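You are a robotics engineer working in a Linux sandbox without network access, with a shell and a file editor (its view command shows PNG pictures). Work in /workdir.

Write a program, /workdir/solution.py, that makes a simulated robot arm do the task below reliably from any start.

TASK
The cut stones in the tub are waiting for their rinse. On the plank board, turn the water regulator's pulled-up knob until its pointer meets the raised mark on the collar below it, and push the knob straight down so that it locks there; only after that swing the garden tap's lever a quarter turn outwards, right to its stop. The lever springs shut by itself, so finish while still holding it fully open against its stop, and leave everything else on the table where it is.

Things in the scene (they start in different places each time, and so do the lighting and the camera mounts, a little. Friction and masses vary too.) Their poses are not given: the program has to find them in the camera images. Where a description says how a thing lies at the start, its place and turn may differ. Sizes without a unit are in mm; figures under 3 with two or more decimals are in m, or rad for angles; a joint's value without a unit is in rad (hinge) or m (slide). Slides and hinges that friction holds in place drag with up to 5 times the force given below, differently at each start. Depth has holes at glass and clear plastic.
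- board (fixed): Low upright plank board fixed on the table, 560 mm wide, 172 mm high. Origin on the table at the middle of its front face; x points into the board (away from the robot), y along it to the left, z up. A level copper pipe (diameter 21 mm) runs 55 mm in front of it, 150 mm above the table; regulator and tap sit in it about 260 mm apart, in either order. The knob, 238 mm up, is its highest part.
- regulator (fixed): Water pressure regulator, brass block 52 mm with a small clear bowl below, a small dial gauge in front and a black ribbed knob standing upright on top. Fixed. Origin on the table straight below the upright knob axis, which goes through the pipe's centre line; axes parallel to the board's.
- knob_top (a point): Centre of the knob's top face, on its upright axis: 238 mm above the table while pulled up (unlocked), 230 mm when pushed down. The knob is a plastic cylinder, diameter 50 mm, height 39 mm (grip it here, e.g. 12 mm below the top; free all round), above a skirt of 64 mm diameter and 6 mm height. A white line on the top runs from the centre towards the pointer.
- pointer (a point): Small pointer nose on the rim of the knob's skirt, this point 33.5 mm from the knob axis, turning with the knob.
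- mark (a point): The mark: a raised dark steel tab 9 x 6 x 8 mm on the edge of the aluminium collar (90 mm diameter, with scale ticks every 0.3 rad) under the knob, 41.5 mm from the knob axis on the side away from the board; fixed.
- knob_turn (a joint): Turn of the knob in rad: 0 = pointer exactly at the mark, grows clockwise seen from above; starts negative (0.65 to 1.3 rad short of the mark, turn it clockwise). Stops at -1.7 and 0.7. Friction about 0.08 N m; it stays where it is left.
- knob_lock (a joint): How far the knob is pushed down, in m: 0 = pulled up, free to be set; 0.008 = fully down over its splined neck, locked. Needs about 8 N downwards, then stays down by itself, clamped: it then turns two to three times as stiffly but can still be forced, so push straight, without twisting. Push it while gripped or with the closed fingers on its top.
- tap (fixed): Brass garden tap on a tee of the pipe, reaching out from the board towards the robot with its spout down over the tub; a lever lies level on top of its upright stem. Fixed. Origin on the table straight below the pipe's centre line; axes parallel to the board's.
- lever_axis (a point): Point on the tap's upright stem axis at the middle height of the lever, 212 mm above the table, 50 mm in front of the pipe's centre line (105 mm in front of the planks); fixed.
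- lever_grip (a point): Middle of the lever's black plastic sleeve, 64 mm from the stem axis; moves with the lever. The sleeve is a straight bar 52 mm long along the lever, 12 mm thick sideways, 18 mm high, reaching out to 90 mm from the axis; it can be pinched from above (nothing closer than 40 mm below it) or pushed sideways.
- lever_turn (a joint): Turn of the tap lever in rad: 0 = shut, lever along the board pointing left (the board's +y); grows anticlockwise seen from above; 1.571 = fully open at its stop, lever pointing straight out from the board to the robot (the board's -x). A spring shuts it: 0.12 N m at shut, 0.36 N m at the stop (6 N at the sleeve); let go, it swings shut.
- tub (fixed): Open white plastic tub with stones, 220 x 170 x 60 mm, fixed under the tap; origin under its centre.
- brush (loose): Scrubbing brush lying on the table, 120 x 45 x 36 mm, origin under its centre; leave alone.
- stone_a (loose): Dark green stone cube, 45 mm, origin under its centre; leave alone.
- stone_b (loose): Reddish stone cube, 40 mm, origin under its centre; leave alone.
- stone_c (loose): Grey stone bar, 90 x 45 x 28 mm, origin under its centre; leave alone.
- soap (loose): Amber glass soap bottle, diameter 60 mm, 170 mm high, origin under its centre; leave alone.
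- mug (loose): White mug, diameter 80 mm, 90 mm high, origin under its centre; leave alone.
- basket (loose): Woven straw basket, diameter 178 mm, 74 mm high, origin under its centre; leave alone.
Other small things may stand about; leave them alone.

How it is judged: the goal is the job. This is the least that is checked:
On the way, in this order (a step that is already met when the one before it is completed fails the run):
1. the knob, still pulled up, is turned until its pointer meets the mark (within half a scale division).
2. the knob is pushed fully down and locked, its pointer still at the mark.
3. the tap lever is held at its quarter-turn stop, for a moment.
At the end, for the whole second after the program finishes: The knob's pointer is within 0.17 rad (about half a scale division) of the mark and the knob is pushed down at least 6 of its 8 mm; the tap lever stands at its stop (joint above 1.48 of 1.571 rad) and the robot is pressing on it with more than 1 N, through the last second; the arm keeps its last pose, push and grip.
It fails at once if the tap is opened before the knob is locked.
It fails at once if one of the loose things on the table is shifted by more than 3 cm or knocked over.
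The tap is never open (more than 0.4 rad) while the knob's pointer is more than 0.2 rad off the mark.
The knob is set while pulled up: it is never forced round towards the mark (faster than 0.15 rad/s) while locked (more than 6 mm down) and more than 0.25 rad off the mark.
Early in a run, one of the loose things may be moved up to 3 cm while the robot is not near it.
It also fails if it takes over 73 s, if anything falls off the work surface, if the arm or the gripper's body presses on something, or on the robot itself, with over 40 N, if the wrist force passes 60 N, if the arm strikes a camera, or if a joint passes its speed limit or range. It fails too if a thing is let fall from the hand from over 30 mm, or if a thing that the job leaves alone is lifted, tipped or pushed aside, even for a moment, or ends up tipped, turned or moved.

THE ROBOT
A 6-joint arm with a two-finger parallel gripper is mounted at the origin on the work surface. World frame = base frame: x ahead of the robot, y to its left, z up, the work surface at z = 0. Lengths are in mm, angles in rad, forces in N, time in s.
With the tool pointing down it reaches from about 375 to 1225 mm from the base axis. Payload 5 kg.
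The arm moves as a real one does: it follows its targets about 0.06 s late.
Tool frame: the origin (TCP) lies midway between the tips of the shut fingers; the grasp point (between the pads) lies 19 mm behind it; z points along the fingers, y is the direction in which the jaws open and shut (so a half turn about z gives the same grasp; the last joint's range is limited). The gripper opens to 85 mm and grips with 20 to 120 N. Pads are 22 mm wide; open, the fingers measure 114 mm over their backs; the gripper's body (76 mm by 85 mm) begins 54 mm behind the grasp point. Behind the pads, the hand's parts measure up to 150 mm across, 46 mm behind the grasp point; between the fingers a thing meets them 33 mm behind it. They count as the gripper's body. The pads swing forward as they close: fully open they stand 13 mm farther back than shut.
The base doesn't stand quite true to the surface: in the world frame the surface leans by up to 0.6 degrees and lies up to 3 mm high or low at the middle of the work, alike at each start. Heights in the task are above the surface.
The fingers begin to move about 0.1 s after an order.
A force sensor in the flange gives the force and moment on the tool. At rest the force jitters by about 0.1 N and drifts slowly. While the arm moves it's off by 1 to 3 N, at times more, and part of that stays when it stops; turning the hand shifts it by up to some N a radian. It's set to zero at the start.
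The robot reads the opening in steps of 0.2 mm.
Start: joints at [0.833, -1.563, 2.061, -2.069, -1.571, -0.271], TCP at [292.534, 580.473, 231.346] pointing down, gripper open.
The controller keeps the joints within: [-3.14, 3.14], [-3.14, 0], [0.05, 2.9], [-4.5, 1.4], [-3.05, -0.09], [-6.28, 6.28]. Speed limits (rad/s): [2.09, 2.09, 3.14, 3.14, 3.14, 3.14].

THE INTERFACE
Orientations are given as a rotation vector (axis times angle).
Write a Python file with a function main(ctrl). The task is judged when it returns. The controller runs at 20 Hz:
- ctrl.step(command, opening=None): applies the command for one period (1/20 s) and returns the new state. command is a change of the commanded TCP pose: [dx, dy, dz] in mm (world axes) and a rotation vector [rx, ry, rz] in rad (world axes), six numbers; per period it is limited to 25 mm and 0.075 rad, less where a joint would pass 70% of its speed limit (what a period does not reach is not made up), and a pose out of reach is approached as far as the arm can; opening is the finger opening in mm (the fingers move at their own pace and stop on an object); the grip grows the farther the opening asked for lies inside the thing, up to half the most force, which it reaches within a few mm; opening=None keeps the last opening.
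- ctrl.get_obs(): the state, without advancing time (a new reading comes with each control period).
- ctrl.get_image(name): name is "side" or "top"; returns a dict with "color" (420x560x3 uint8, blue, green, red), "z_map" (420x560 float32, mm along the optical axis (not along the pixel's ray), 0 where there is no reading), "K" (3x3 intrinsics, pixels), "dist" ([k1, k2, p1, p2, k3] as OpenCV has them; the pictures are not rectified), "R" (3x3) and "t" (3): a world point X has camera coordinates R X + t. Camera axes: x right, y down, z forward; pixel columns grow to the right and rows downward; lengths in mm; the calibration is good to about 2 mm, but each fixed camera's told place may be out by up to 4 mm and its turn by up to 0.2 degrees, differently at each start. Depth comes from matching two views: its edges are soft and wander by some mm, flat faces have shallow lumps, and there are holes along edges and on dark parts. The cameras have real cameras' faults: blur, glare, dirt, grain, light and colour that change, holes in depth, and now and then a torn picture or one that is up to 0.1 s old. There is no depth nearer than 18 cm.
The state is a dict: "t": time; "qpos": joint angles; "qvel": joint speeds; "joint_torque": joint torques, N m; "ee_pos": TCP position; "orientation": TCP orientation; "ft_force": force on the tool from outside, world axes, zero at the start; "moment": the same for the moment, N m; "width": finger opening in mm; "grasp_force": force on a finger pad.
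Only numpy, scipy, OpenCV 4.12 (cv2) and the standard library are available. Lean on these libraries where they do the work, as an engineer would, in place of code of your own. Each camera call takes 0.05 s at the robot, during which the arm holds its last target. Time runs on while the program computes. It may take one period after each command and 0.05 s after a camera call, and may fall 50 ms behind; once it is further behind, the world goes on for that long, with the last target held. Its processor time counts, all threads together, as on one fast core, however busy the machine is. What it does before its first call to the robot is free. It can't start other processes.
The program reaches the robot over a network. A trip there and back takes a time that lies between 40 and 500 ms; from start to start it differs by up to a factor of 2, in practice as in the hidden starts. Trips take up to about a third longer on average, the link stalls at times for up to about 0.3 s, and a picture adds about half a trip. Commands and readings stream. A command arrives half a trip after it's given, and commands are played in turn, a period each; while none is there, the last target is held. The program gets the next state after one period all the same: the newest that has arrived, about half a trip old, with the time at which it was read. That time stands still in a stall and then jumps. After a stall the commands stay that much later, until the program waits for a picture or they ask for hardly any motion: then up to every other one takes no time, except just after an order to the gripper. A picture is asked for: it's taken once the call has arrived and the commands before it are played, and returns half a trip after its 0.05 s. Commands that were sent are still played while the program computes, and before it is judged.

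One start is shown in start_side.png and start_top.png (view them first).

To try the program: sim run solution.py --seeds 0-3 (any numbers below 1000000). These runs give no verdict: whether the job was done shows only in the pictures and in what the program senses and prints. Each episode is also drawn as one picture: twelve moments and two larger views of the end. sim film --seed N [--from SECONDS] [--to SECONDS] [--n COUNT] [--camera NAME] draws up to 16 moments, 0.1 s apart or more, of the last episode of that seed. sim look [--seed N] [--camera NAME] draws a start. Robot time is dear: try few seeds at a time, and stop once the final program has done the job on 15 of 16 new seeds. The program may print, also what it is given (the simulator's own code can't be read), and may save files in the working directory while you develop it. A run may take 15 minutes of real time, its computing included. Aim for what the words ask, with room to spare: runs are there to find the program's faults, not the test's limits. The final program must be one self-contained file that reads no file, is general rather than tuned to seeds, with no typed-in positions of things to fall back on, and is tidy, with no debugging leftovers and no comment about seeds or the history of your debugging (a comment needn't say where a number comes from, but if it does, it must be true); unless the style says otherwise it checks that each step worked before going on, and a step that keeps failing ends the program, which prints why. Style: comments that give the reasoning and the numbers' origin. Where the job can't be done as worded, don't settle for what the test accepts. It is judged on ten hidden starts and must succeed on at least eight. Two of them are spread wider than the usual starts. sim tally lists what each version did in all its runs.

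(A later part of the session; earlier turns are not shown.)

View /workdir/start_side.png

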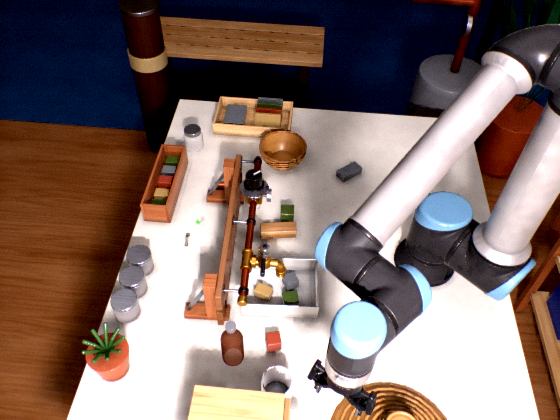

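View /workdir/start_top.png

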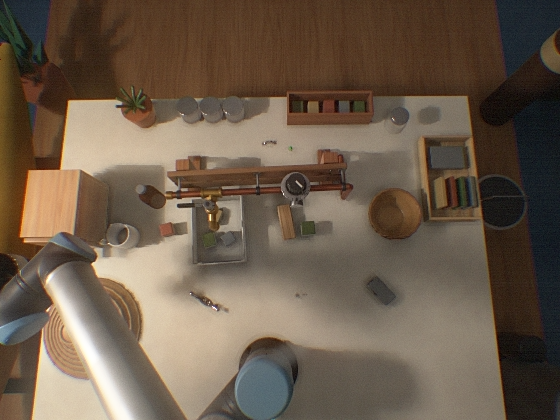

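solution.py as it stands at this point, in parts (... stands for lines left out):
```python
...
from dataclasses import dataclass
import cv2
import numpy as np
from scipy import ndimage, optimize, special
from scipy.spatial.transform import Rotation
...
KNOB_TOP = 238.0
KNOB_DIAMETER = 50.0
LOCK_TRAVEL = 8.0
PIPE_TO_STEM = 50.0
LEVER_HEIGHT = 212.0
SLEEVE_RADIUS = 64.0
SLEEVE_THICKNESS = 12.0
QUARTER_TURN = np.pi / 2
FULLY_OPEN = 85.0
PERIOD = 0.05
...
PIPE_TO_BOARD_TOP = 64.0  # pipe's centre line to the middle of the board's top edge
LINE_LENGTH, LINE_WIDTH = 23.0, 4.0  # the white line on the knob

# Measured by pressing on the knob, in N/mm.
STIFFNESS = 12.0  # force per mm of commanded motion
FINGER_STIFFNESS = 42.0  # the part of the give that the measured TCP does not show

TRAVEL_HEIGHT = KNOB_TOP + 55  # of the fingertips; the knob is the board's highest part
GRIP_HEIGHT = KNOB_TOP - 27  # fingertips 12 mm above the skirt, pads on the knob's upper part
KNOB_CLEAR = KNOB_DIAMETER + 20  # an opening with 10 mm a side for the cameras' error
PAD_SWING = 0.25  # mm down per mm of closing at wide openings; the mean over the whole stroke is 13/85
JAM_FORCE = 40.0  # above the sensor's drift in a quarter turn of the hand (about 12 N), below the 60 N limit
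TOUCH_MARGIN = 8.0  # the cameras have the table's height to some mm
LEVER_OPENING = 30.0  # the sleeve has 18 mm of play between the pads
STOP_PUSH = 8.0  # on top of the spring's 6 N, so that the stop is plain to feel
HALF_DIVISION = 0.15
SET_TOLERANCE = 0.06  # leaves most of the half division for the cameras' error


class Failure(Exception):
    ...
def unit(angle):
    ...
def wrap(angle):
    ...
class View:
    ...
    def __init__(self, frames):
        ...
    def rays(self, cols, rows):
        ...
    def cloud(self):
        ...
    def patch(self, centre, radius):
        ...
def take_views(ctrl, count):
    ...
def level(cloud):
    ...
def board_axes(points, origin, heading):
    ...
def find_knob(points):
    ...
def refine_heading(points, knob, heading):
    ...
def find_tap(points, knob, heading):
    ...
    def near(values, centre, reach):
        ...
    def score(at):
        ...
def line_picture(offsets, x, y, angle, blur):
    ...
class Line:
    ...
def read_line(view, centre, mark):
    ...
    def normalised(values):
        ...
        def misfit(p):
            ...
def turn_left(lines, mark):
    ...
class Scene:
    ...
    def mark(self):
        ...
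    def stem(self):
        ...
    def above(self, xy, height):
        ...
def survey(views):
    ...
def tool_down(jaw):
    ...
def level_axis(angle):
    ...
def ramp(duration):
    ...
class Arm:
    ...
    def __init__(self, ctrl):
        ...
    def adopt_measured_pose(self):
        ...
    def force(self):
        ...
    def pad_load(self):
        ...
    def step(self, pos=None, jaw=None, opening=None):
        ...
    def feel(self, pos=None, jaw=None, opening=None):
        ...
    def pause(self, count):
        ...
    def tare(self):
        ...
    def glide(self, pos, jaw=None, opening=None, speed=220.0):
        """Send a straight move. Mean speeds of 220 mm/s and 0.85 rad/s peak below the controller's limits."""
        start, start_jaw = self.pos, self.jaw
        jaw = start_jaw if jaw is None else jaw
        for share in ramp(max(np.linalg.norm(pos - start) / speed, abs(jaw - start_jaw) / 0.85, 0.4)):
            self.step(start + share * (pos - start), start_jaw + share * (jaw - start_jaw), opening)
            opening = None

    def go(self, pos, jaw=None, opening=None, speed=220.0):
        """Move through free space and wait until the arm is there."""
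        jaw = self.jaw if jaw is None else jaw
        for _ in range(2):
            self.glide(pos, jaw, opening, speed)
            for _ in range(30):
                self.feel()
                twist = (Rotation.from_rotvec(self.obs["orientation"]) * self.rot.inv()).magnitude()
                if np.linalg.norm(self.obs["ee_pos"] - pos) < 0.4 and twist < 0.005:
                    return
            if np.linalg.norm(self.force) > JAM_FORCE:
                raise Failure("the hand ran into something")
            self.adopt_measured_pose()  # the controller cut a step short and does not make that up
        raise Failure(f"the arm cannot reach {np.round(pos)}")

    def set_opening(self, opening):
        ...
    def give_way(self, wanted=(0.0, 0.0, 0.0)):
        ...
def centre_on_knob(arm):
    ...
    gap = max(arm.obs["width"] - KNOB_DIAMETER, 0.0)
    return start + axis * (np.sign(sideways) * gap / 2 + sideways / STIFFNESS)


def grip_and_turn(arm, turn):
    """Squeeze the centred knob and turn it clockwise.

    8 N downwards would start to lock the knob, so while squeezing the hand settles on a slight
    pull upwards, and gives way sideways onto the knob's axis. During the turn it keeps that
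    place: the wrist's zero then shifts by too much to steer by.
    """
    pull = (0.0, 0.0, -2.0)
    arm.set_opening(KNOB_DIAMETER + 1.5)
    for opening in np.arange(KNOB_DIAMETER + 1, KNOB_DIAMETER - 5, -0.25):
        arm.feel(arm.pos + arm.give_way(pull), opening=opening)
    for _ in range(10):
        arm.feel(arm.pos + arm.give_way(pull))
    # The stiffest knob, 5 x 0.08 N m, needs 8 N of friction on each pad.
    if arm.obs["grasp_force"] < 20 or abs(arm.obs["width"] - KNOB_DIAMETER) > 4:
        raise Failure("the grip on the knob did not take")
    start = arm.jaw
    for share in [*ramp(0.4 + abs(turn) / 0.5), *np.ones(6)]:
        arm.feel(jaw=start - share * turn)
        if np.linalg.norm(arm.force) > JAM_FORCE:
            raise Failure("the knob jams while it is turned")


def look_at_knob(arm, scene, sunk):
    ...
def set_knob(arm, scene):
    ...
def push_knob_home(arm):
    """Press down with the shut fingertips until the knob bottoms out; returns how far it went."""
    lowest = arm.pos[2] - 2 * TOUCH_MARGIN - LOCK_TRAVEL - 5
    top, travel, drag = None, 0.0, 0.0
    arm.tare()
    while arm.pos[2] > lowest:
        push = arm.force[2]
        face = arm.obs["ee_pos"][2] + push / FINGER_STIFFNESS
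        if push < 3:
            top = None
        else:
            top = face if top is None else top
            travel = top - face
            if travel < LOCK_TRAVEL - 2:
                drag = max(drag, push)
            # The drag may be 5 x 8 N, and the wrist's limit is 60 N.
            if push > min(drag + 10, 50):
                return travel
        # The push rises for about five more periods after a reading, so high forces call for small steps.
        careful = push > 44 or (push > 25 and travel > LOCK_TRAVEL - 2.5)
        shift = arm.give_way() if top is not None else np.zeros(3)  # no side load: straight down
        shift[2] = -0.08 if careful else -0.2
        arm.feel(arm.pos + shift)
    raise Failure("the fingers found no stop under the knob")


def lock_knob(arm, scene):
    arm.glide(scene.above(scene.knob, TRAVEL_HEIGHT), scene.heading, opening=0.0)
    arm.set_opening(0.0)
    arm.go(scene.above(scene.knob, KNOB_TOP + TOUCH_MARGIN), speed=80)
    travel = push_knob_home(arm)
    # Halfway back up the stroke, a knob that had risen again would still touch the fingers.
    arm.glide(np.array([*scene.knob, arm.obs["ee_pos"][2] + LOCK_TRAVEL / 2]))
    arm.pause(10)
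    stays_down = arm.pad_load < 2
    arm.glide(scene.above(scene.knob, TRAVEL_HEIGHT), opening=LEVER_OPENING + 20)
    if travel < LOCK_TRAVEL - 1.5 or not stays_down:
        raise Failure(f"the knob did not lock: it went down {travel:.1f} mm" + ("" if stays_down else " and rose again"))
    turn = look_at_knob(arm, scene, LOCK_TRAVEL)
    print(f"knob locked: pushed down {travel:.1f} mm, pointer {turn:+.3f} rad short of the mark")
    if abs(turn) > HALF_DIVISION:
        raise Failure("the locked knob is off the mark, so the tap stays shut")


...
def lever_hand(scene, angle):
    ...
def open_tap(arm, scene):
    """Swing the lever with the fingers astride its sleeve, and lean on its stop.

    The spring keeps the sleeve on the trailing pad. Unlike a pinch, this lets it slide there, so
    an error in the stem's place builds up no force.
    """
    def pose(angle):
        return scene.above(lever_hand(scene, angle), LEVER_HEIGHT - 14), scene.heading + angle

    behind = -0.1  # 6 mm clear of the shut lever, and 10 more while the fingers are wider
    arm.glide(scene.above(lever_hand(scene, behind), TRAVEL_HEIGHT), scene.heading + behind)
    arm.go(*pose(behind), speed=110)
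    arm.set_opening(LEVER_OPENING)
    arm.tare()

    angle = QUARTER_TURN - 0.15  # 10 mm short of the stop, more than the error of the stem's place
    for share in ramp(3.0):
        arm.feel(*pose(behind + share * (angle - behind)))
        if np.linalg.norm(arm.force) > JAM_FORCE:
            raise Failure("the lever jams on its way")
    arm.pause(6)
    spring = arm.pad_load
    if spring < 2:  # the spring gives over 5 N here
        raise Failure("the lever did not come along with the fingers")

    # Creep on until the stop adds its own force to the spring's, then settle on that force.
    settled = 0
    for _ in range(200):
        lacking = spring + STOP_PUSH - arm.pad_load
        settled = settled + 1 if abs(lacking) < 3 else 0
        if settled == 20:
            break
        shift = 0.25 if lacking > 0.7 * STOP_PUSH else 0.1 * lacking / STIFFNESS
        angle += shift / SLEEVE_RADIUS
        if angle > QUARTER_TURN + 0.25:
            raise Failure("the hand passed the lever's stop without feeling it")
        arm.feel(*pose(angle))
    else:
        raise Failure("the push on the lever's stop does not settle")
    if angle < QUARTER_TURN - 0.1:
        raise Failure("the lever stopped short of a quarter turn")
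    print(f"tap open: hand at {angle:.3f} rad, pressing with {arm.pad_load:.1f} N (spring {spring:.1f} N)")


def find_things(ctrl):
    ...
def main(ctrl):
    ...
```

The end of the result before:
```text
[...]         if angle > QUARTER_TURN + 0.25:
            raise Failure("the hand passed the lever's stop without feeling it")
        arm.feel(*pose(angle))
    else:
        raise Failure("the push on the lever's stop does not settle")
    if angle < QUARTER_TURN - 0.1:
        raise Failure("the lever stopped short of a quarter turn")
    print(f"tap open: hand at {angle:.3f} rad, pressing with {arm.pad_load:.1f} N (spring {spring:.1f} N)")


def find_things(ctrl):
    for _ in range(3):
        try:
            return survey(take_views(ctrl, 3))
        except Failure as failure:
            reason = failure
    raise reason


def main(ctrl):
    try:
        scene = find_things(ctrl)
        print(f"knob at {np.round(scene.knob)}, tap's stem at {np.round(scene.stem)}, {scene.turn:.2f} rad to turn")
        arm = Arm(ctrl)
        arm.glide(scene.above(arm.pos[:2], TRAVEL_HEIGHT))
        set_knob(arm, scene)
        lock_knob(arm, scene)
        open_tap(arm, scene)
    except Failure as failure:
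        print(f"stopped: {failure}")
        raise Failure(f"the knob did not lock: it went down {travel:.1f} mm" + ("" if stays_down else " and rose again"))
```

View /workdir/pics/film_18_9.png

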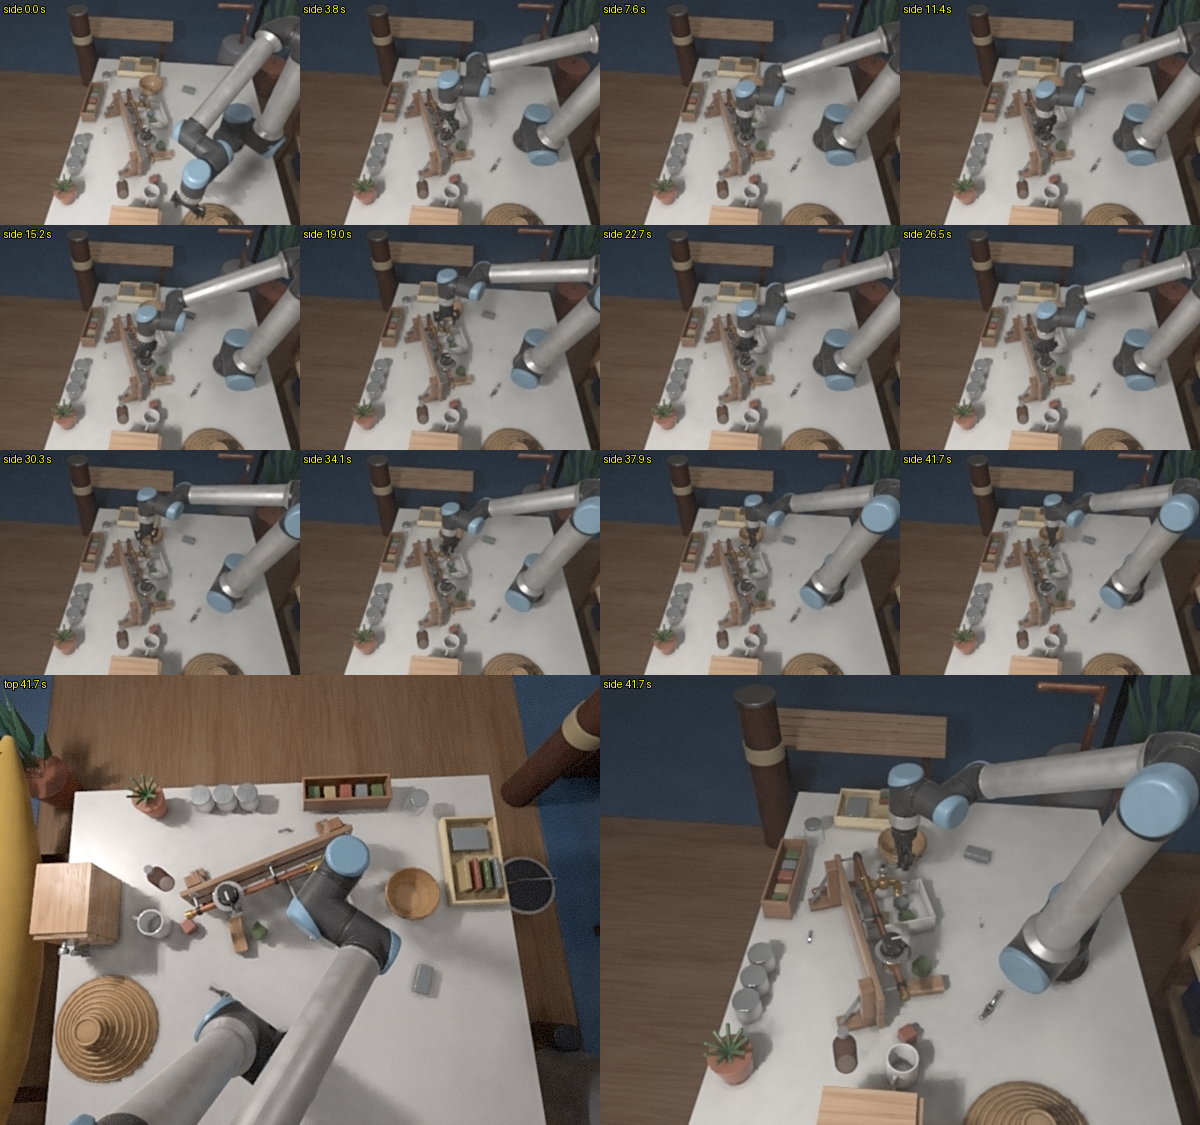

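```bash
cd /workdir; python3 - <<'E'
s=open('solution.py').read()
def rep(a,b):
    global s
    assert s.count(a)==1,a
    s=s.replace(a,b)
rep("the spring gives over 5 N here","the spring gives about 5 N here")
rep('''    if travel < LOCK_TRAVEL - 1.5 or not stays_down:
        raise Failure(f"the knob did not lock: it went down {travel:.1f} mm" + ("" if stays_down else " and rose again"))
''','''    if travel < LOCK_TRAVEL - 1.5:
        raise Failure(f"the knob did not lock: it went down only {travel:.1f} mm")
    if not stays_down:
        raise Failure("the knob did not lock: it rose again")
''')
rep("def go(self, pos, jaw=None, opening=None, speed=220.0)","def go(self, pos, jaw=None, speed=220.0)")
rep("self.glide(pos, jaw, opening, speed)","self.glide(pos, jaw, speed=speed)")
rep('''    def pose(angle):
''','''    def pose(angle):
        # Fingertips 5 mm below the 18 mm sleeve, so that all its height is on the pad.
''')
open('solution.py','w').write(s)
E
sim run solution.py --seeds 100-103; sim run solution.py --seeds 104-107
```

```text
seed 100: ran (43.59 s, 0.3 s of it while the program computed)
  peaks (forces smoothed over 0.04 s; joint_speed as a share of its limit): {'wrist_N': 30.95, 'joint_speed': 0.46}
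  printed:
    knob at [537. 215.], tap's stem at [468. -57.], 1.07 rad to turn
    knob turned: pointer -0.004 rad short of the mark
    knob locked: pushed down 8.0 mm, pointer -0.029 rad short of the mark
    tap open: hand at 1.597 rad, pressing with 12.6 N (spring 4.4 N)
seed 101: ran (49.03 s, 0.28 s of it while the program computed)
  peaks (forces smoothed over 0.04 s; joint_speed as a share of its limit): {'wrist_N': 30.7, 'joint_speed': 0.43}
  printed:
    knob at [ 457. -265.], tap's stem at [544.  15.], 1.24 rad to turn
    knob turned: pointer +0.009 rad short of the mark
    knob locked: pushed down 8.0 mm, pointer +0.000 rad short of the mark
    tap open: hand at 1.599 rad, pressing with 13.1 N (spring 4.9 N)
seed 102: ran (46.68 s, 0.28 s of it while the program computed)
  peaks (forces smoothed over 0.04 s; joint_speed as a share of its limit): {'wrist_N': 31.84, 'joint_speed': 0.42}
  printed:
    knob at [534. -52.], tap's stem at [496. 217.], 1.05 rad to turn
    knob turned: pointer +0.026 rad short of the mark
    knob locked: pushed down 7.9 mm, pointer +0.023 rad short of the mark
    tap open: hand at 1.564 rad, pressing with 14.3 N (spring 5.9 N)
seed 103: ran (29.17 s, 0.22 s of it while the program computed)
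  peaks (forces smoothed over 0.04 s; joint_speed as a share of its limit): {'wrist_N': 23.44, 'joint_speed': 0.42}
  printed:
    knob at [485. -42.], tap's stem at [ 473. -288.], 0.66 rad to turn
    knob turned: pointer +0.021 rad short of the mark
    stopped: the knob did not lock: it went down only 6.1 mm
seed 100 drawn, picture: /workdir/pics/film_22_100.png
seed 101 drawn, picture: /workdir/pics/film_22_101.png
seed 102 drawn, picture: /workdir/pics/film_22_102.png
seed 103 drawn, picture: /workdir/pics/film_22_103.png
4 run
seed 104: ran (42.0 s, 0.3 s of it while the program computed)
  peaks (forces smoothed over 0.04 s; joint_speed as a share of its limit): {'wrist_N': 29.46, 'joint_speed': 0.5}
  printed:
    knob at [521. 178.], tap's stem at [482. -82.], 1.07 rad to turn
    knob turned: pointer +0.008 rad short of the mark
    knob locked: pushed down 8.0 mm, pointer +0.018 rad short of the mark
    tap open: hand at 1.598 rad, pressing with 12.6 N (spring 4.3 N)
seed 105: ran (42.89 s, 0.3 s of it while the program computed)
  peaks (forces smoothed over 0.04 s; joint_speed as a share of its limit): {'wrist_N': 30.72, 'joint_speed': 0.42}
  printed:
    knob at [511.  28.], tap's stem at [493. 289.], 1.09 rad to turn
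    knob turned: pointer +0.012 rad short of the mark
    knob locked: pushed down 8.0 mm, pointer +0.005 rad short of the mark
    tap open: hand at 1.591 rad, pressing with 13.0 N (spring 4.8 N)
seed 106: ran (44.03 s, 0.29 s of it while the program computed)
  peaks (forces smoothed over 0.04 s; joint_speed as a share of its limit): {'wrist_N': 29.14, 'joint_speed': 0.52}
  printed:
    knob at [612.  67.], tap's stem at [ 542. -192.], 1.23 rad to turn
    knob turned: pointer +0.014 rad short of the mark
    knob locked: pushed down 8.0 mm, pointer +0.020 rad short of the mark
    tap open: hand at 1.603 rad, pressing with 12.9 N (spring 4.2 N)
seed 107: ran (44.81 s, 0.27 s of it while the program computed)
  peaks (forces smoothed over 0.04 s; joint_speed as a share of its limit): {'wrist_N': 23.76, 'joint_speed': 0.42}
  printed:
    knob at [ 564. -150.], tap's stem at [566.  86.], 1.08 rad to turn
    knob turned: pointer +0.011 rad short of the mark
    knob locked: pushed down 7.9 mm, pointer +0.021 rad short of the mark
    tap open: hand at 1.598 rad, pressing with 13.1 N (spring 4.8 N)
seed 104 drawn, picture: /workdir/pics/film_26_104.png
seed 105 drawn, picture: /workdir/pics/film_26_105.png
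seed 106 drawn, picture: /workdir/pics/film_26_106.png
seed 107 drawn, picture: /workdir/pics/film_26_107.png
4 run
```

```bash
cd /workdir; cat > trace.py <<'E'

_step=Arm.step
def _s(self,pos=None,jaw=None,opening=None):
    _step(self,pos,jaw,opening);o=self.obs
    if o['grasp_force']>0.2 or abs(self.force[2])>3:
        print('%.2f'%o['t'],np.round(self.pos,2),'z %.2f'%o['ee_pos'][2],np.round(self.force,1),'w %.1f g %.1f'%(o['width'],o['grasp_force']),opening and round(opening,1))
Arm.step=_s
E
cat solution.py trace.py > dbg.py; sim run dbg.py --seeds 103
```

```text
seed 103: ran (29.17 s, 0.22 s of it while the program computed)
  peaks (forces smoothed over 0.04 s; joint_speed as a share of its limit): {'wrist_N': 23.44, 'joint_speed': 0.42}
  printed:
    knob at [485. -42.], tap's stem at [ 473. -288.], 0.66 rad to turn
    1.52 [292.54 580.47 266.89] z 234.48 [-0.1 -0.  -4.1] w 85.3 g 0.0 None
    1.57 [292.54 580.47 280.49] z 241.43 [-0.5  0.4 -5.6] w 85.3 g 0.0 None
    1.77 [292.67 580.04 302.43] z 291.32 [ 0.4 -1.   3.2] w 85.3 g 0.0 85.0
    1.82 [293.07 578.76 302.42] z 299.41 [0.  0.  3.9] w 85.3 g 0.0 None
    3.72 [437.12 113.85 298.47] z 298.89 [ 0.1 -0.9 -3.1] w 85.0 g 0.0 None
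    6.67 [485.32 -41.69 216.14] z 216.30 [ 0.8 -3.3  0.3] w 66.1 g 1.4 66.0
    6.72 [485.32 -41.69 216.64] z 216.33 [ 0.8 -3.1  0.2] w 66.1 g 1.5 64.1
    6.77 [485.32 -41.69 216.64] z 216.32 [ 0.7 -3.1  0.2] w 66.1 g 1.4 64.1
    6.82 [485.32 -41.69 216.64] z 216.40 [ 1.  -2.9 -1.1] w 66.1 g 1.4 64.1
    6.87 [485.32 -41.69 216.64] z 216.56 [ 1.5 -2.5 -3.4] w 66.1 g 1.5 64.1
    6.92 [485.32 -41.69 216.64] z 216.99 [ 3.7 -8.4 -2.7] w 64.3 g 4.4 64.1
    6.97 [485.32 -41.69 216.64] z 216.97 [ 4.1 -8.4 -2. ] w 64.1 g 4.5 70.0
    7.02 [485.32 -41.69 216.64] z 216.98 [ 4.1 -8.3 -1.9] w 64.1 g 4.5 None
    7.07 [485.32 -41.69 216.64] z 216.97 [ 3.9 -8.3 -1.9] w 64.1 g 4.5 None
    7.12 [485.32 -41.69 216.64] z 216.97 [ 3.8 -8.2 -1.9] w 64.1 g 4.5 None
    11.17 [488.99 -48.68 218.62] z 218.63 [-1.9 -1.1  1.7] w 56.2 g 0.9 56.1
    11.22 [488.99 -48.68 219.11] z 218.66 [-2.  -1.   1.4] w 56.2 g 0.8 54.2
    11.27 [488.99 -48.68 219.11] z 218.65 [-1.7 -1.   1.3] w 56.2 g 0.8 54.2
    11.32 [488.99 -48.68 219.11] z 218.73 [-0.9 -0.6 -0.5] w 56.2 g 0.4 54.2
    11.37 [488.99 -48.68 219.11] z 218.96 [-1.  -0.3 -0.4] w 56.2 g 0.3 54.2
    11.42 [488.99 -48.68 219.11] z 219.03 [-9.4 -4.   3.3] w 54.4 g 5.0 54.2
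    11.47 [488.99 -48.68 219.11] z 219.00 [-8.5 -4.   3.4] w 54.2 g 4.6 57.4
    11.52 [488.99 -48.68 219.11] z 218.99 [-8.6 -4.1  3.3] w 54.2 g 4.6 None
    11.57 [488.99 -48.68 219.11] z 218.98 [-8.4 -4.   3.2] w 54.2 g 4.6 None
    11.62 [488.99 -48.68 219.11] z 219.01 [-8.5 -4.   3.3] w 54.2 g 4.5 None
    12.82 [486.31 -50.11 215.28] z 215.25 [-0.7 -0.6  0.6] w 50.2 g 0.4 49.2
    12.87 [486.3  -50.11 215.31] z 215.29 [-2.1 -0.9  1.6] w 50.0 g 1.1 49.0
    12.92 [486.29 -50.12 215.34] z 215.31 [-2.9 -1.1  2.2] w 49.9 g 4.2 48.8
    12.97 [486.26 -50.13 215.37] z 215.34 [-2.8 -0.9  2.4] w 49.7 g 9.1 48.5
    13.02 [486.24 -50.14 215.41] z 215.38 [-2.9 -0.9  2.5] w 49.5 g 14.3 48.2
    13.07 [486.22 -50.15 215.45] z 215.39 [-2.4 -0.6  2.3] w 49.3 g 19.6 48.0
    13.12 [486.2  -50.15 215.48] z 215.44 [-2.3 -0.6  2.3] w 49.3 g 25.1 47.8
    13.17 [486.18 -50.16 215.52] z 215.47 [-1.9 -0.5  1.9] w 49.1 g 30.7 47.5
    13.22 [486.16 -50.16 215.55] z 215.52 [-1.5 -0.4  1.6] w 49.0 g 36.4 47.2
    13.27 [486.15 -50.16 215.58] z 215.56 [-1.3 -0.2  1.5] w 48.8 g 42.1 47.0
    13.32 [486.14 -50.17 215.61] z 215.58 [-1.  -0.2  1.4] w 48.6 g 47.9 46.8
    13.37 [486.13 -50.17 215.64] z 215.64 [-0.7 -0.1  1.7] w 48.6 g 53.7 46.5
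    13.42 [486.12 -50.17 215.67] z 215.67 [-1.  -0.1  1.5] w 48.4 g 59.6 46.2
    13.47 [486.11 -50.17 215.7 ] z 215.70 [-0.6 -0.1  1. ] w 48.4 g 61.7 46.0
    13.52 [486.11 -50.17 215.72] z 215.72 [ 0.1 -0.2  0.6] w 48.4 g 61.6 45.8
    13.57 [486.11 -50.17 215.74] z 215.70 [ 0.2 -0.5 -0.1] w 48.4 g 61.7 45.5
    13.62 [486.11 -50.18 215.76] z 215.71 [ 0.6 -0.2 -0.5] w 48.4 g 61.8 45.2
    13.67 [486.12 -50.18 215.77] z 215.73 [ 1.1 -0.6 -0.9] w 48.4 g 61.8 None
    13.72 [486.13 -50.18 215.78] z 215.73 [ 1.  -0.5 -1.4] w 48.4 g 61.9 None
    13.77 [486.13 -50.19 215.79] z 215.73 [ 1.3 -0.6 -1.3] w 48.4 g 61.9 None
    13.82 [486.14 -50.19 215.79] z 215.71 [ 1.4 -0.4 -1.7] w 48.4 g 61.9 None
    13.87 [486.16 -50.19 215.79] z 215.74 [ 1.2 -0.5 -1.5] w 48.4 g 61.9 None
    13.92 [486.17 -50.2  215.8 ] z 215.75 [ 1.2 -0.5 -1.6] w 48.4 g 61.9 None
    13.97 [486.18 -50.2  215.8 ] z 215.73 [ 0.9 -0.3 -1.4] w 48.4 g 61.9 None
    14.02 [486.18 -50.21 215.81] z 215.74 [ 1.  -0.6 -1.4] w 48.4 g 61.9 None
    14.07 [486.19 -50.21 215.81] z 215.73 [ 0.7 -0.4 -1.3] w 48.4 g 61.9 None
    14.12 [486.2  -50.21 215.82] z 215.74 [ 0.6 -0.4 -1.4] w 48.4 g 62.0 None
    14.17 [486.2  -50.21 215.82] z 215.73 [ 0.6 -0.4 -1.3] w 48.4 g 62.0 None
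    14.22 [486.2  -50.21 215.82] z 215.75 [ 0.6 -0.3 -1.4] w 48.4 g 62.0 None
    14.27 [486.2  -50.21 215.82] z 215.75 [ 0.4 -0.5 -1.3] w 48.4 g 62.0 None
    14.32 [486.2  -50.21 215.82] z 215.73 [ 0.4  0.1 -1.1] w 48.2 g 61.9 None
    14.37 [486.2  -50.21 215.82] z 215.72 [ 0.3 -0.4 -1. ] w 48.2 g 61.9 None
    14.42 [486.2  -50.21 215.82] z 215.74 [ 0.8 -0.4 -1.3] w 48.2 g 61.9 None
    14.47 [486.2  -50.21 215.82] z 215.73 [ 0.7 -0.6 -1.5] w 48.2 g 61.9 None
    14.52 [486.2  -50.21 215.82] z 215.74 [ 1.1 -0.8 -1.6] w 48.2 g 61.9 None
    14.57 [486.2  -50.21 215.82] z 215.73 [ 1. -1. -2.] w 48.2 g 61.9 None
    14.62 [486.2  -50.21 215.82] z 215.74 [ 1.9 -1.  -1.9] w 48.2 g 61.9 None
    14.67 [486.2  -50.21 215.82] z 215.74 [ 2.2 -0.6 -1.5] w 48.2 g 62.0 None
    14.72 [486.2  -50.21 215.82] z 215.74 [ 2.3 -0.1 -1.7] w 48.2 g 62.0 None
    14.77 [486.2  -50.21 215.82] z 215.74 [ 2.  -0.2 -1.5] w 48.2 g 62.0 None
    14.82 [486.2  -50.21 215.82] z 215.74 [ 1.5 -0.9 -2.1] w 48.2 g 62.0 None
    14.87 [486.2  -50.21 215.82] z 215.75 [ 2.  -0.4 -2.9] w 48.2 g 62.0 None
    14.92 [486.2  -50.21 215.82] z 215.75 [ 3.1 -0.4 -2.8] w 48.2 g 62.1 None
    14.97 [486.2  -50.21 215.82] z 215.76 [ 3.7 -0.8 -2.8] w 48.2 g 62.1 None
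    15.02 [486.2  -50.21 215.82] z 215.76 [ 3.7 -0.8 -3.3] w 48.2 g 62.1 None
    15.07 [486.2  -50.21 215.82] z 215.76 [ 4.4 -0.5 -2.7] w 48.2 g 62.2 None
    15.12 [486.2  -50.21 215.82] z 215.75 [ 3.5  0.1 -3.7] w 48.2 g 62.2 None
    15.17 [486.2  -50.21 215.82] z 215.76 [ 3.7 -0.1 -2.5] w 48.2 g 62.2 None
    15.22 [486.2  -50.21 215.82] z 215.76 [ 3.9 -1.1 -3.2] w 48.2 g 62.2 None
    15.27 [486.2  -50.21 215.82] z 215.75 [ 4.1 -1.2 -3.9] w 48.2 g 62.3 None
    15.32 [486.2  -50.21 215.82] z 215.76 [ 4.8 -1.  -4. ] w 48.2 g 62.3 None
    15.37 [486.2  -50.21 215.82] z 215.76 [ 4.9 -1.4 -4. ] w 48.2 g 62.3 None
    15.42 [486.2  -50.21 215.82] z 215.76 [ 5.3 -1.8 -3.8] w 48.2 g 62.4 None
    15.47 [486.2  -50.21 215.82] z 215.77 [ 5.3 -1.3 -3.5] w 48.2 g 62.4 None
    15.52 [486.2  -50.21 215.82] z 215.77 [ 5.7 -1.6 -4. ] w 48.2 g 62.4 None
    15.57 [486.2  -50.21 215.82] z 215.76 [ 5.4 -1.1 -4.9] w 48.2 g 62.4 None
    15.62 [486.2  -50.21 215.82] z 215.76 [ 5.9 -1.4 -4.3] w 48.2 g 62.5 None
    15.67 [486.2  -50.21 215.82] z 215.77 [ 6.3 -1.9 -4.5] w 48.2 g 62.5 None
    15.72 [486.2  -50.21 215.82] z 215.77 [ 7.3 -2.  -4.8] w 48.2 g 62.5 None
    15.77 [486.2  -50.21 215.82] z 215.78 [ 7.1 -2.2 -5.3] w 48.2 g 62.5 None
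    15.82 [486.2  -50.21 215.82] z 215.79 [ 7.3 -2.2 -5.4] w 48.2 g 62.5 None
    15.87 [486.2  -50.21 215.82] z 215.79 [ 6.9 -1.8 -5.2] w 48.2 g 62.5 None
    15.92 [486.2  -50.21 215.82] z 215.78 [ 7.  -1.9 -5.5] w 48.2 g 62.5 None
    15.97 [486.2  -50.21 215.82] z 215.78 [ 7.  -2.3 -5.3] w 48.2 g 62.5 None
    16.02 [486.2  -50.21 215.82] z 215.79 [ 7.1 -2.4 -5. ] w 48.2 g 62.5 None
    16.07 [486.2  -50.21 215.82] z 215.77 [ 7.  -2.3 -5.2] w 48.2 g 62.5 None
    16.12 [486.2  -50.21 215.82] z 215.78 [ 7.  -2.2 -5.2] w 48.2 g 62.5 None
    16.17 [486.2  -50.21 215.82] z 215.78 [ 7.  -2.1 -5.2] w 48.2 g 62.5 None
    16.22 [486.2  -50.21 215.82] z 215.77 [ 6.9 -2.3 -5.1] w 48.2 g 62.5 70.0
    16.27 [486.2  -50.21 215.82] z 215.79 [ 7.  -2.1 -5.1] w 48.2 g 62.5 None
    16.32 [486.2  -50.21 215.82] z 215.78 [ 7.2 -2.4 -5. ] w 48.2 g 62.5 None
    16.37 [486.2  -50.21 215.82] z 215.76 [ 7.1 -2.2 -5. ] w 48.2 g 62.5 None
    16.77 [486.2  -50.21 256.45] z 219.46 [ 1.6 -2.6 -4.5] w 70.0 g 0.0 None
    16.82 [486.2  -50.21 272.  ] z 227.53 [ 1.3 -2.2 -3.7] w 70.0 g 0.0 None
    knob turned: pointer +0.021 rad short of the mark
    24.23 [486.2  -50.21 238.08] z 238.72 [-0.8  0.8  3. ] w 0.0 g 1.6 None
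    24.27 [486.19 -50.21 237.88] z 238.65 [-1.7  0.7  3. ] w 0.0 g 1.7 None
    24.32 [486.19 -50.21 237.68] z 238.47 [-1.8  0.9  3. ] w 0.0 g 1.7 None
    24.38 [486.19 -50.21 237.48] z 238.28 [-1.6  0.8  3. ] w 0.0 g 1.7 None
    24.43 [486.19 -50.21 237.28] z 238.08 [-1.6  0.7  3.1] w 0.0 g 1.7 None
    24.48 [486.18 -50.2  237.08] z 237.88 [-1.7  0.5  3.1] w 0.0 g 1.7 None
    24.52 [486.16 -50.2  236.88] z 237.69 [-1.3  0.6  3.1] w 0.0 g 1.7 None
    24.57 [486.15 -50.19 236.68] z 237.49 [-1.7  0.4  2.9] w 0.0 g 1.7 None
    24.62 [486.15 -50.19 236.48] z 237.28 [-1.4  0.6  2.9] w 0.0 g 1.7 None
    24.68 [486.15 -50.19 236.28] z 237.08 [-1.1  0.6  3.1] w 0.0 g 1.7 None
    24.73 [486.14 -50.19 236.08] z 236.89 [-1.2  0.5  3.3] w 0.0 g 1.7 None
    24.77 [486.13 -50.18 235.88] z 236.70 [-1.3  0.5  3. ] w 0.0 g 1.7 None
    24.82 [486.12 -50.18 235.68] z 236.50 [-1.5  0.7  3.4] w 0.0 g 1.7 None
    24.88 [486.11 -50.17 235.48] z 236.31 [-1.1  0.6  3.3] w 0.0 g 1.7 None
    24.93 [486.1  -50.17 235.28] z 236.10 [-1.1  0.7  3.2] w 0.0 g 1.7 None
    24.98 [486.09 -50.16 235.08] z 235.91 [-1.2  0.6  3.3] w 0.0 g 1.7 None
    25.02 [486.08 -50.16 234.88] z 235.71 [-1.1  0.3  3.4] w 0.0 g 1.7 None
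    25.07 [486.07 -50.15 234.68] z 235.53 [-1.   0.6  3.1] w 0.0 g 1.7 None
    25.12 [486.06 -50.15 234.48] z 235.30 [-0.8  0.3  3.6] w 0.0 g 1.7 None
    25.18 [486.06 -50.15 234.28] z 235.12 [-0.9  0.6  3.4] w 0.0 g 1.7 None
    25.23 [486.05 -50.14 234.08] z 234.93 [-0.8  0.1  3.6] w 0.0 g 1.7 None
    25.27 [486.04 -50.14 233.88] z 234.73 [-0.8  0.6  3.5] w 0.0 g 1.7 None
    25.32 [486.04 -50.14 233.68] z 234.54 [-0.9  0.4  3.3] w 0.0 g 1.7 None
    25.38 [486.03 -50.13 233.48] z 234.32 [-0.7  0.4  3.5] w 0.0 g 1.7 None
    25.43 [486.02 -50.13 233.28] z 234.14 [-0.7  0.3  3.6] w 0.0 g 1.7 None
    25.48 [486.02 -50.13 233.08] z 233.93 [-0.8  0.4  3.3] w 0.0 g 1.7 None
    25.52 [486.01 -50.13 232.88] z 233.74 [-0.6  0.5  3.6] w 0.0 g 1.8 None
    25.57 [486.01 -50.12 232.68] z 233.56 [-0.4  1.1  4.1] w 0.0 g 1.9 None
    25.62 [486.   -50.11 232.48] z 233.37 [-0.7  0.9  4.2] w 0.0 g 2.1 None
    25.68 [486.   -50.11 232.28] z 233.19 [-1.   0.7  4.2] w 0.0 g 2.3 None
    25.73 [485.99 -50.1  232.08] z 233.01 [-1.   0.7  4.6] w 0.0 g 2.4 None
    25.77 [485.98 -50.09 231.88] z 232.83 [-0.9  0.6  4.9] w 0.0 g 2.5 None
    25.82 [485.97 -50.09 231.68] z 232.64 [-1.   0.7  5.4] w 0.0 g 2.7 None
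    25.88 [485.97 -50.08 231.48] z 232.47 [-0.9  0.7  5.6] w 0.0 g 2.8 None
    25.93 [485.96 -50.08 231.28] z 232.29 [-1.1  1.1  5.9] w 0.0 g 2.9 None
    25.98 [485.95 -50.07 231.08] z 232.10 [-1.4  1.2  5.8] w 0.0 g 3.0 None
    26.02 [485.94 -50.06 230.88] z 231.93 [-1.3  1.   5.9] w 0.0 g 3.1 None
    26.07 [485.93 -50.05 230.68] z 231.71 [-1.3  1.3  6. ] w 0.0 g 3.0 None
    26.12 [485.91 -50.04 230.48] z 231.53 [-1.6  1.1  5.8] w 0.0 g 2.9 None
    26.18 [485.9  -50.03 230.28] z 231.33 [-0.9  1.   6.2] w 0.0 g 3.0 None
    26.23 [485.89 -50.02 230.08] z 231.13 [-0.8  0.8  6.1] w 0.0 g 3.0 None
    26.27 [485.89 -50.01 229.88] z 230.94 [-0.9  0.8  6.2] w 0.0 g 3.1 None
    26.32 [485.88 -50.01 229.68] z 230.82 [-1.8  1.3  9.7] w 0.0 g 5.0 None
    26.38 [485.86 -50.   229.48] z 230.76 [-2.9  2.1 12.4] w 0.0 g 6.2 None
    26.43 [485.84 -49.98 229.28] z 230.70 [-3.8  2.3 15.1] w 0.0 g 7.5 None
    26.48 [485.81 -49.96 229.08] z 230.67 [-5.1  2.7 17.1] w 0.0 g 8.7 None
    26.52 [485.82 -49.97 229.3 ] z 230.61 [-5.8  2.7 19.9] w 0.0 g 9.9 None
    26.57 [485.87 -50.   229.9 ] z 230.57 [-6.7  3.3 22.2] w 0.0 g 11.1 None
    26.62 [485.93 -50.04 230.81] z 230.55 [-6.9  3.4 22.2] w 0.0 g 11.1 None
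    26.68 [486.   -50.09 231.88] z 230.65 [-5.4  2.8 15.6] w 0.0 g 7.9 None
    26.73 [486.08 -50.14 232.95] z 230.86 [-2.5  1.4  5.8] w 0.0 g 2.9 None
    27.57 [486.2  -50.21 265.88] z 237.47 [-0.7  0.7 -3.5] w 0.0 g 0.0 None
    27.73 [486.2  -50.21 294.71] z 265.07 [ 0.2  0.6 -3.4] w 20.9 g 0.0 None
    stopped: the knob did not lock: it went down only 6.1 mm
seed 103 drawn, picture: /workdir/pics/film_27_103.png
1 run
```

```bash
cd /workdir; python3 - <<'E'
s=open('solution.py').read()
def rep(a,b):
    global s
    assert s.count(a)==1,a
    s=s.replace(a,b)
rep('''        if push < 3:
            top = None
        else:
            top = face if top is None else top
''','''        # A loose knob slides at 3 N, within the wrist sensor's error, so the pads tell the first touch.
        if top is None and arm.pad_load > 1:
            top = face
        if top is not None:
''')
rep("KNOB_DIAMETER + 20  # an opening with 10 mm a side for the cameras' error","KNOB_DIAMETER + 26  # an opening with 13 mm a side; the cameras may be out by 9 mm")
rep("TOUCH_MARGIN = 8.0 ","TOUCH_MARGIN = 11.0 ")
rep("    8 N downwards would start to lock the knob, so while squeezing the hand settles on a slight","    A few N downwards would start to lock the knob, so while squeezing the hand settles on a slight")
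rep("stays_down = arm.pad_load < 2","stays_down = arm.pad_load < 1")
open('solution.py','w').write(s)
E
sim run solution.py --seeds 103 | grep -v drawn; sim run solution.py --seeds 200-203| grep -v drawn
```

```text
seed 103: ran (43.23 s, 0.27 s of it while the program computed)
  peaks (forces smoothed over 0.04 s; joint_speed as a share of its limit): {'wrist_N': 23.36, 'joint_speed': 0.42}
  printed:
    knob at [485. -42.], tap's stem at [ 473. -288.], 0.66 rad to turn
    knob turned: pointer +0.022 rad short of the mark
    knob locked: pushed down 7.7 mm, pointer +0.020 rad short of the mark
    tap open: hand at 1.673 rad, pressing with 13.3 N (spring 4.7 N)
1 run
seed 200: ran (46.89 s, 0.3 s of it while the program computed)
  peaks (forces smoothed over 0.04 s; joint_speed as a share of its limit): {'wrist_N': 28.53, 'joint_speed': 0.51}
  printed:
    knob at [583. 125.], tap's stem at [ 470. -120.], 1.25 rad to turn
    knob turned: pointer -0.008 rad short of the mark
    knob locked: pushed down 8.0 mm, pointer +0.002 rad short of the mark
    tap open: hand at 1.627 rad, pressing with 13.2 N (spring 4.8 N)
seed 201: ran (41.54 s, 0.3 s of it while the program computed)
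  peaks (forces smoothed over 0.04 s; joint_speed as a share of its limit): {'wrist_N': 25.74, 'joint_speed': 0.46}
  printed:
    knob at [589. 152.], tap's stem at [508. -81.], 0.98 rad to turn
    knob turned: pointer +0.023 rad short of the mark
    knob locked: pushed down 8.0 mm, pointer +0.002 rad short of the mark
    tap open: hand at 1.601 rad, pressing with 13.7 N (spring 5.0 N)
seed 202: ran (44.84 s, 0.28 s of it while the program computed)
  peaks (forces smoothed over 0.04 s; joint_speed as a share of its limit): {'wrist_N': 28.74, 'joint_speed': 0.42}
  printed:
    knob at [525. -26.], tap's stem at [473. 214.], 1.27 rad to turn
    knob turned: pointer +0.048 rad short of the mark
    knob locked: pushed down 8.0 mm, pointer +0.054 rad short of the mark
    tap open: hand at 1.584 rad, pressing with 14.2 N (spring 5.7 N)
seed 203: ran (42.46 s, 0.28 s of it while the program computed)
  peaks (forces smoothed over 0.04 s; joint_speed as a share of its limit): {'wrist_N': 28.67, 'joint_speed': 0.42}
  printed:
    knob at [622. 217.], tap's stem at [539. -33.], 0.69 rad to turn
    knob turned: pointer +0.008 rad short of the mark
    knob locked: pushed down 8.0 mm, pointer +0.043 rad short of the mark
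    tap open: hand at 1.601 rad, pressing with 13.2 N (spring 4.5 N)
4 run
```

```bash
cd /workdir; for r in 204-207 208-211 212-215; do sim run solution.py --seeds $r | tee -a final.log | grep -v -e drawn -e printed; grep -q stopped final.log && break; done; sim tally
```

```text
seed 204: ran (44.36 s, 0.28 s of it while the program computed)
  peaks (forces smoothed over 0.04 s; joint_speed as a share of its limit): {'wrist_N': 25.18, 'joint_speed': 0.42}
    knob at [568. 187.], tap's stem at [520. -54.], 0.68 rad to turn
    knob turned: pointer +0.007 rad short of the mark
    knob locked: pushed down 8.0 mm, pointer +0.011 rad short of the mark
    tap open: hand at 1.552 rad, pressing with 14.4 N (spring 5.8 N)
seed 205: ran (45.19 s, 0.29 s of it while the program computed)
  peaks (forces smoothed over 0.04 s; joint_speed as a share of its limit): {'wrist_N': 29.75, 'joint_speed': 0.59}
    knob at [585.  44.], tap's stem at [ 465. -155.], 1.26 rad to turn
    knob turned: pointer +0.024 rad short of the mark
    knob locked: pushed down 8.0 mm, pointer +0.023 rad short of the mark
    tap open: hand at 1.586 rad, pressing with 13.3 N (spring 4.6 N)
seed 206: ran (49.22 s, 0.17 s of it while the program computed)
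  peaks (forces smoothed over 0.04 s; joint_speed as a share of its limit): {'wrist_N': 23.44, 'joint_speed': 0.42}
    knob at [ 599. -186.], tap's stem at [504.  30.], 0.99 rad to turn
    knob turned: pointer -0.028 rad short of the mark
    knob locked: pushed down 8.0 mm, pointer -0.012 rad short of the mark
    tap open: hand at 1.605 rad, pressing with 13.4 N (spring 5.1 N)
seed 207: ran (48.08 s, 0.26 s of it while the program computed)
  peaks (forces smoothed over 0.04 s; joint_speed as a share of its limit): {'wrist_N': 24.61, 'joint_speed': 0.42}
    knob at [505. -98.], tap's stem at [486. 146.], 1.10 rad to turn
    knob turned: pointer +0.044 rad short of the mark
    knob locked: pushed down 8.0 mm, pointer +0.048 rad short of the mark
    tap open: hand at 1.590 rad, pressing with 12.8 N (spring 4.6 N)
4 run
seed 208: ran (46.88 s, 0.31 s of it while the program computed)
  peaks (forces smoothed over 0.04 s; joint_speed as a share of its limit): {'wrist_N': 21.1, 'joint_speed': 0.42}
    knob at [ 567. -179.], tap's stem at [495. 101.], 1.21 rad to turn
    knob turned: pointer -0.034 rad short of the mark
    knob locked: pushed down 8.0 mm, pointer +0.013 rad short of the mark
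    tap open: hand at 1.583 rad, pressing with 14.8 N (spring 6.3 N)
seed 209: ran (48.04 s, 0.3 s of it while the program computed)
  peaks (forces smoothed over 0.04 s; joint_speed as a share of its limit): {'wrist_N': 29.66, 'joint_speed': 0.42}
    knob at [467. -87.], tap's stem at [460. 194.], 0.74 rad to turn
    knob turned: pointer +0.003 rad short of the mark
    knob locked: pushed down 8.0 mm, pointer +0.006 rad short of the mark
    tap open: hand at 1.593 rad, pressing with 13.3 N (spring 5.1 N)
seed 210: ran (47.65 s, 0.28 s of it while the program computed)
  peaks (forces smoothed over 0.04 s; joint_speed as a share of its limit): {'wrist_N': 28.59, 'joint_speed': 0.42}
    knob at [ 515. -117.], tap's stem at [490. 144.], 1.24 rad to turn
    knob turned: pointer -0.011 rad short of the mark
    knob locked: pushed down 8.0 mm, pointer +0.025 rad short of the mark
    tap open: hand at 1.581 rad, pressing with 14.2 N (spring 5.4 N)
seed 211: ran (41.9 s, 0.28 s of it while the program computed)
  peaks (forces smoothed over 0.04 s; joint_speed as a share of its limit): {'wrist_N': 21.96, 'joint_speed': 0.43}
    knob at [463. 130.], tap's stem at [ 464. -148.], 0.73 rad to turn
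    knob turned: pointer -0.003 rad short of the mark
    knob locked: pushed down 8.0 mm, pointer +0.014 rad short of the mark
    tap open: hand at 1.622 rad, pressing with 13.3 N (spring 4.8 N)
4 run
seed 212: ran (48.1 s, 0.27 s of it while the program computed)
  peaks (forces smoothed over 0.04 s; joint_speed as a share of its limit): {'wrist_N': 23.2, 'joint_speed': 0.42}
    knob at [ 586. -259.], tap's stem at [525. -25.], 1.09 rad to turn
    knob turned: pointer +0.032 rad short of the mark
    knob locked: pushed down 8.0 mm, pointer -0.029 rad short of the mark
    tap open: hand at 1.606 rad, pressing with 13.3 N (spring 5.0 N)
seed 213: ran (43.43 s, 0.28 s of it while the program computed)
  peaks (forces smoothed over 0.04 s; joint_speed as a share of its limit): {'wrist_N': 27.3, 'joint_speed': 0.42}
    knob at [621. 154.], tap's stem at [ 554. -133.], 1.01 rad to turn
    knob turned: pointer +0.001 rad short of the mark
    knob locked: pushed down 8.0 mm, pointer +0.021 rad short of the mark
    tap open: hand at 1.618 rad, pressing with 13.6 N (spring 5.0 N)
seed 214: ran (44.86 s, 0.28 s of it while the program computed)
  peaks (forces smoothed over 0.04 s; joint_speed as a share of its limit): {'wrist_N': 28.63, 'joint_speed': 0.42}
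    knob at [ 496. -205.], tap's stem at [472.  65.], 0.92 rad to turn
    knob turned: pointer +0.006 rad short of the mark
    knob locked: pushed down 8.0 mm, pointer +0.022 rad short of the mark
    tap open: hand at 1.590 rad, pressing with 13.0 N (spring 4.4 N)
seed 215: ran (42.93 s, 0.17 s of it while the program computed)
  peaks (forces smoothed over 0.04 s; joint_speed as a share of its limit): {'wrist_N': 21.85, 'joint_speed': 0.44}
    knob at [617.  44.], tap's stem at [ 602. -209.], 0.95 rad to turn
    knob turned: pointer +0.010 rad short of the mark
    knob locked: pushed down 7.8 mm, pointer +0.018 rad short of the mark
    tap open: hand at 1.613 rad, pressing with 13.8 N (spring 4.9 N)
4 run
version 1, cap.py: 4 runs, on seeds 0-3; peak wrist force 0 N, highest fall 0 mm, largest shift of a thing to be left alone 0 mm
version 2, cap.py: 8 runs, on seeds 4-11; peak wrist force 0 N, highest fall 0 mm, largest shift of a thing to be left alone 0 mm
version 3, p0.py: 1 runs, on seeds 0; peak wrist force 50 N, highest fall 0 mm, largest shift of a thing to be left alone 0 mm
version 4, dev.py: 1 runs, on seeds 0; peak wrist force 31 N, highest fall 0 mm, largest shift of a thing to be left alone 0 mm
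version 5, dev.py: 4 runs, on seeds 1,5,9,11; peak wrist force 30 N, highest fall 0 mm, largest shift of a thing to be left alone 0 mm
version 6, solution.py: 8 runs, on seeds 100-107; peak wrist force 32 N, highest fall 0 mm, largest shift of a thing to be left alone 0 mm
version 7, dbg.py: 1 runs, on seeds 103; peak wrist force 23 N, highest fall 0 mm, largest shift of a thing to be left alone 0 mm
version 8, solution.py as it stands: 17 runs, on seeds 103,200-215; peak wrist force 30 N, highest fall 0 mm, largest shift of a thing to be left alone 0 mm
```

```bash
cd /workdir; python3 - <<'E'
import cv2,glob,numpy as np,os
R=[]
for s in (202,207,103):
    f=max(glob.glob('pics/film_*_%d.png'%s),key=os.path.getmtime);im=cv2.imread(f)[675:]
    R.append(np.hstack([cv2.resize(im[130:290,150:430],None,fx=3,fy=3,interpolation=cv2.INTER_CUBIC),cv2.resize(im[150:310,790:990],None,fx=3,fy=3,interpolation=cv2.INTER_CUBIC)]))
cv2.imwrite('o.png',np.vstack(R))
E
grep -n -i -e dbg -e seed -e 'open(' solution.py
```

View /workdir/o.png

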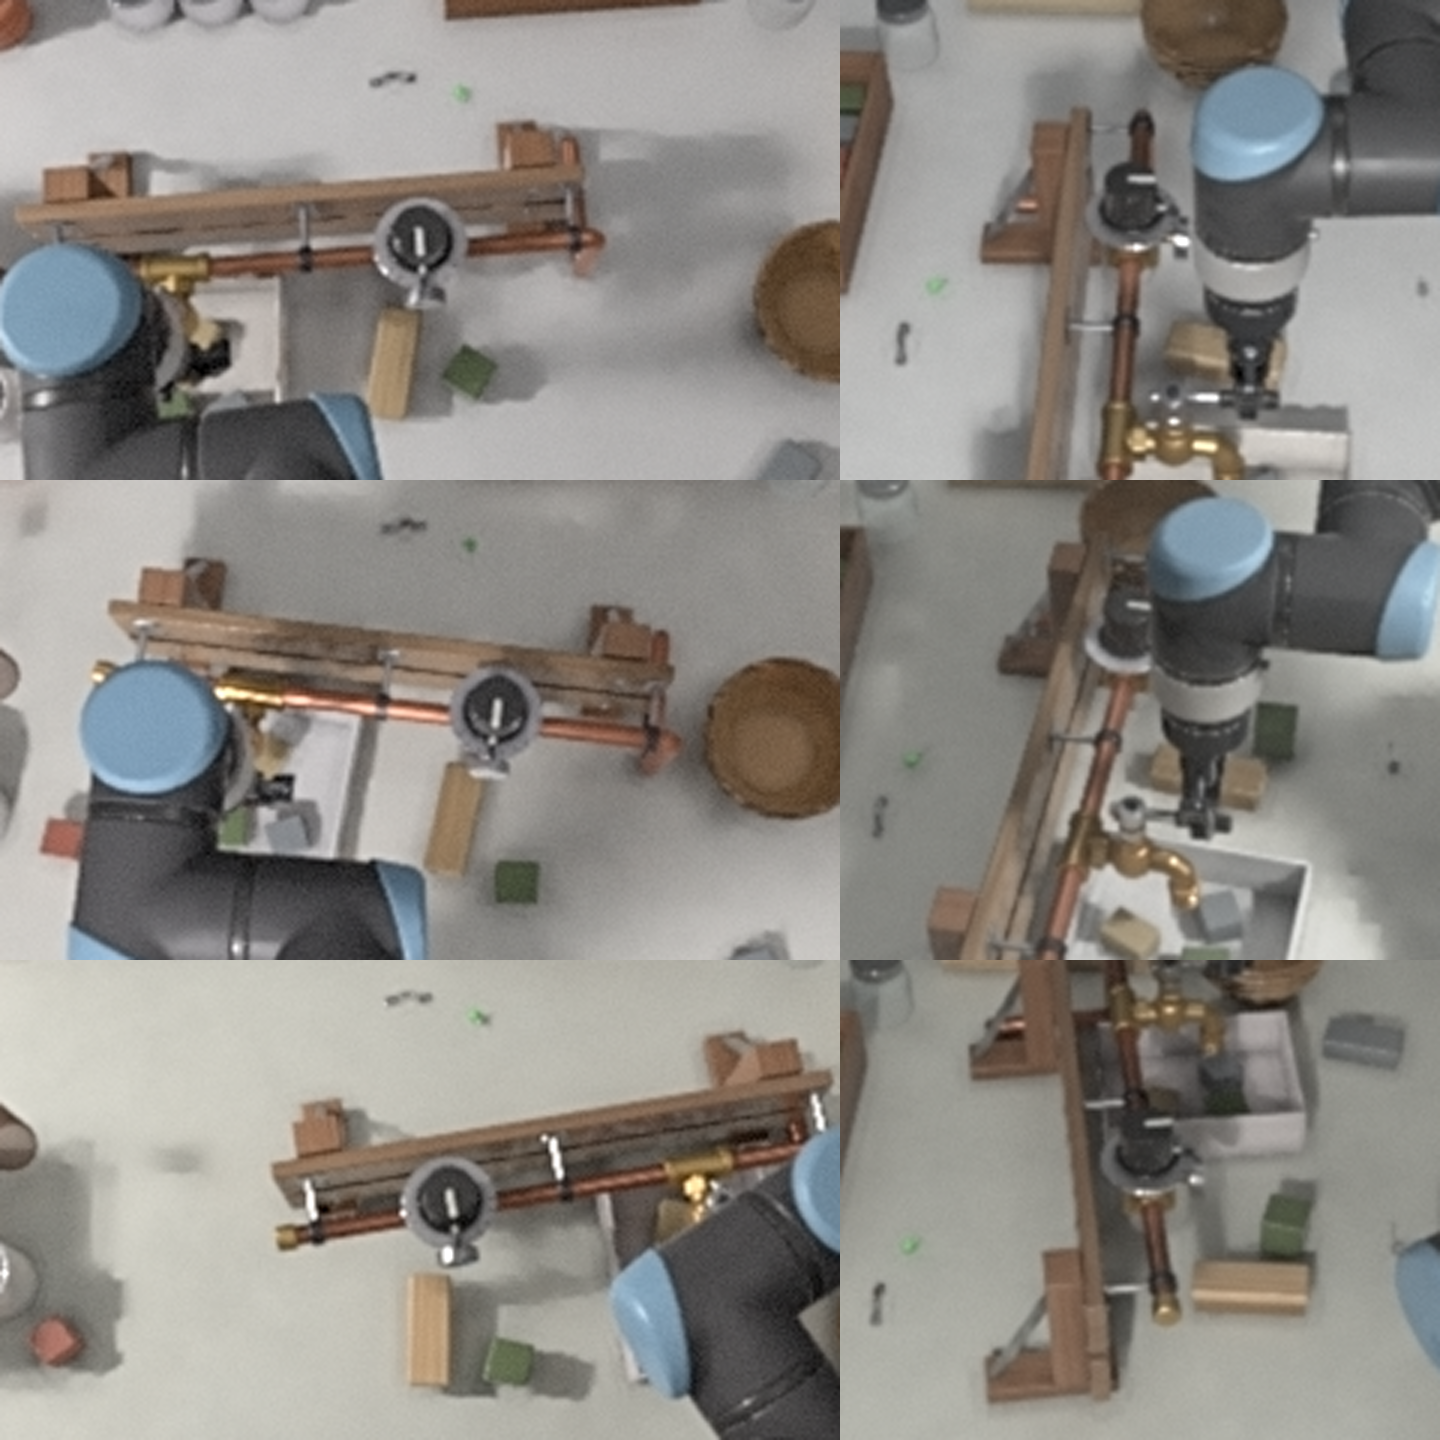

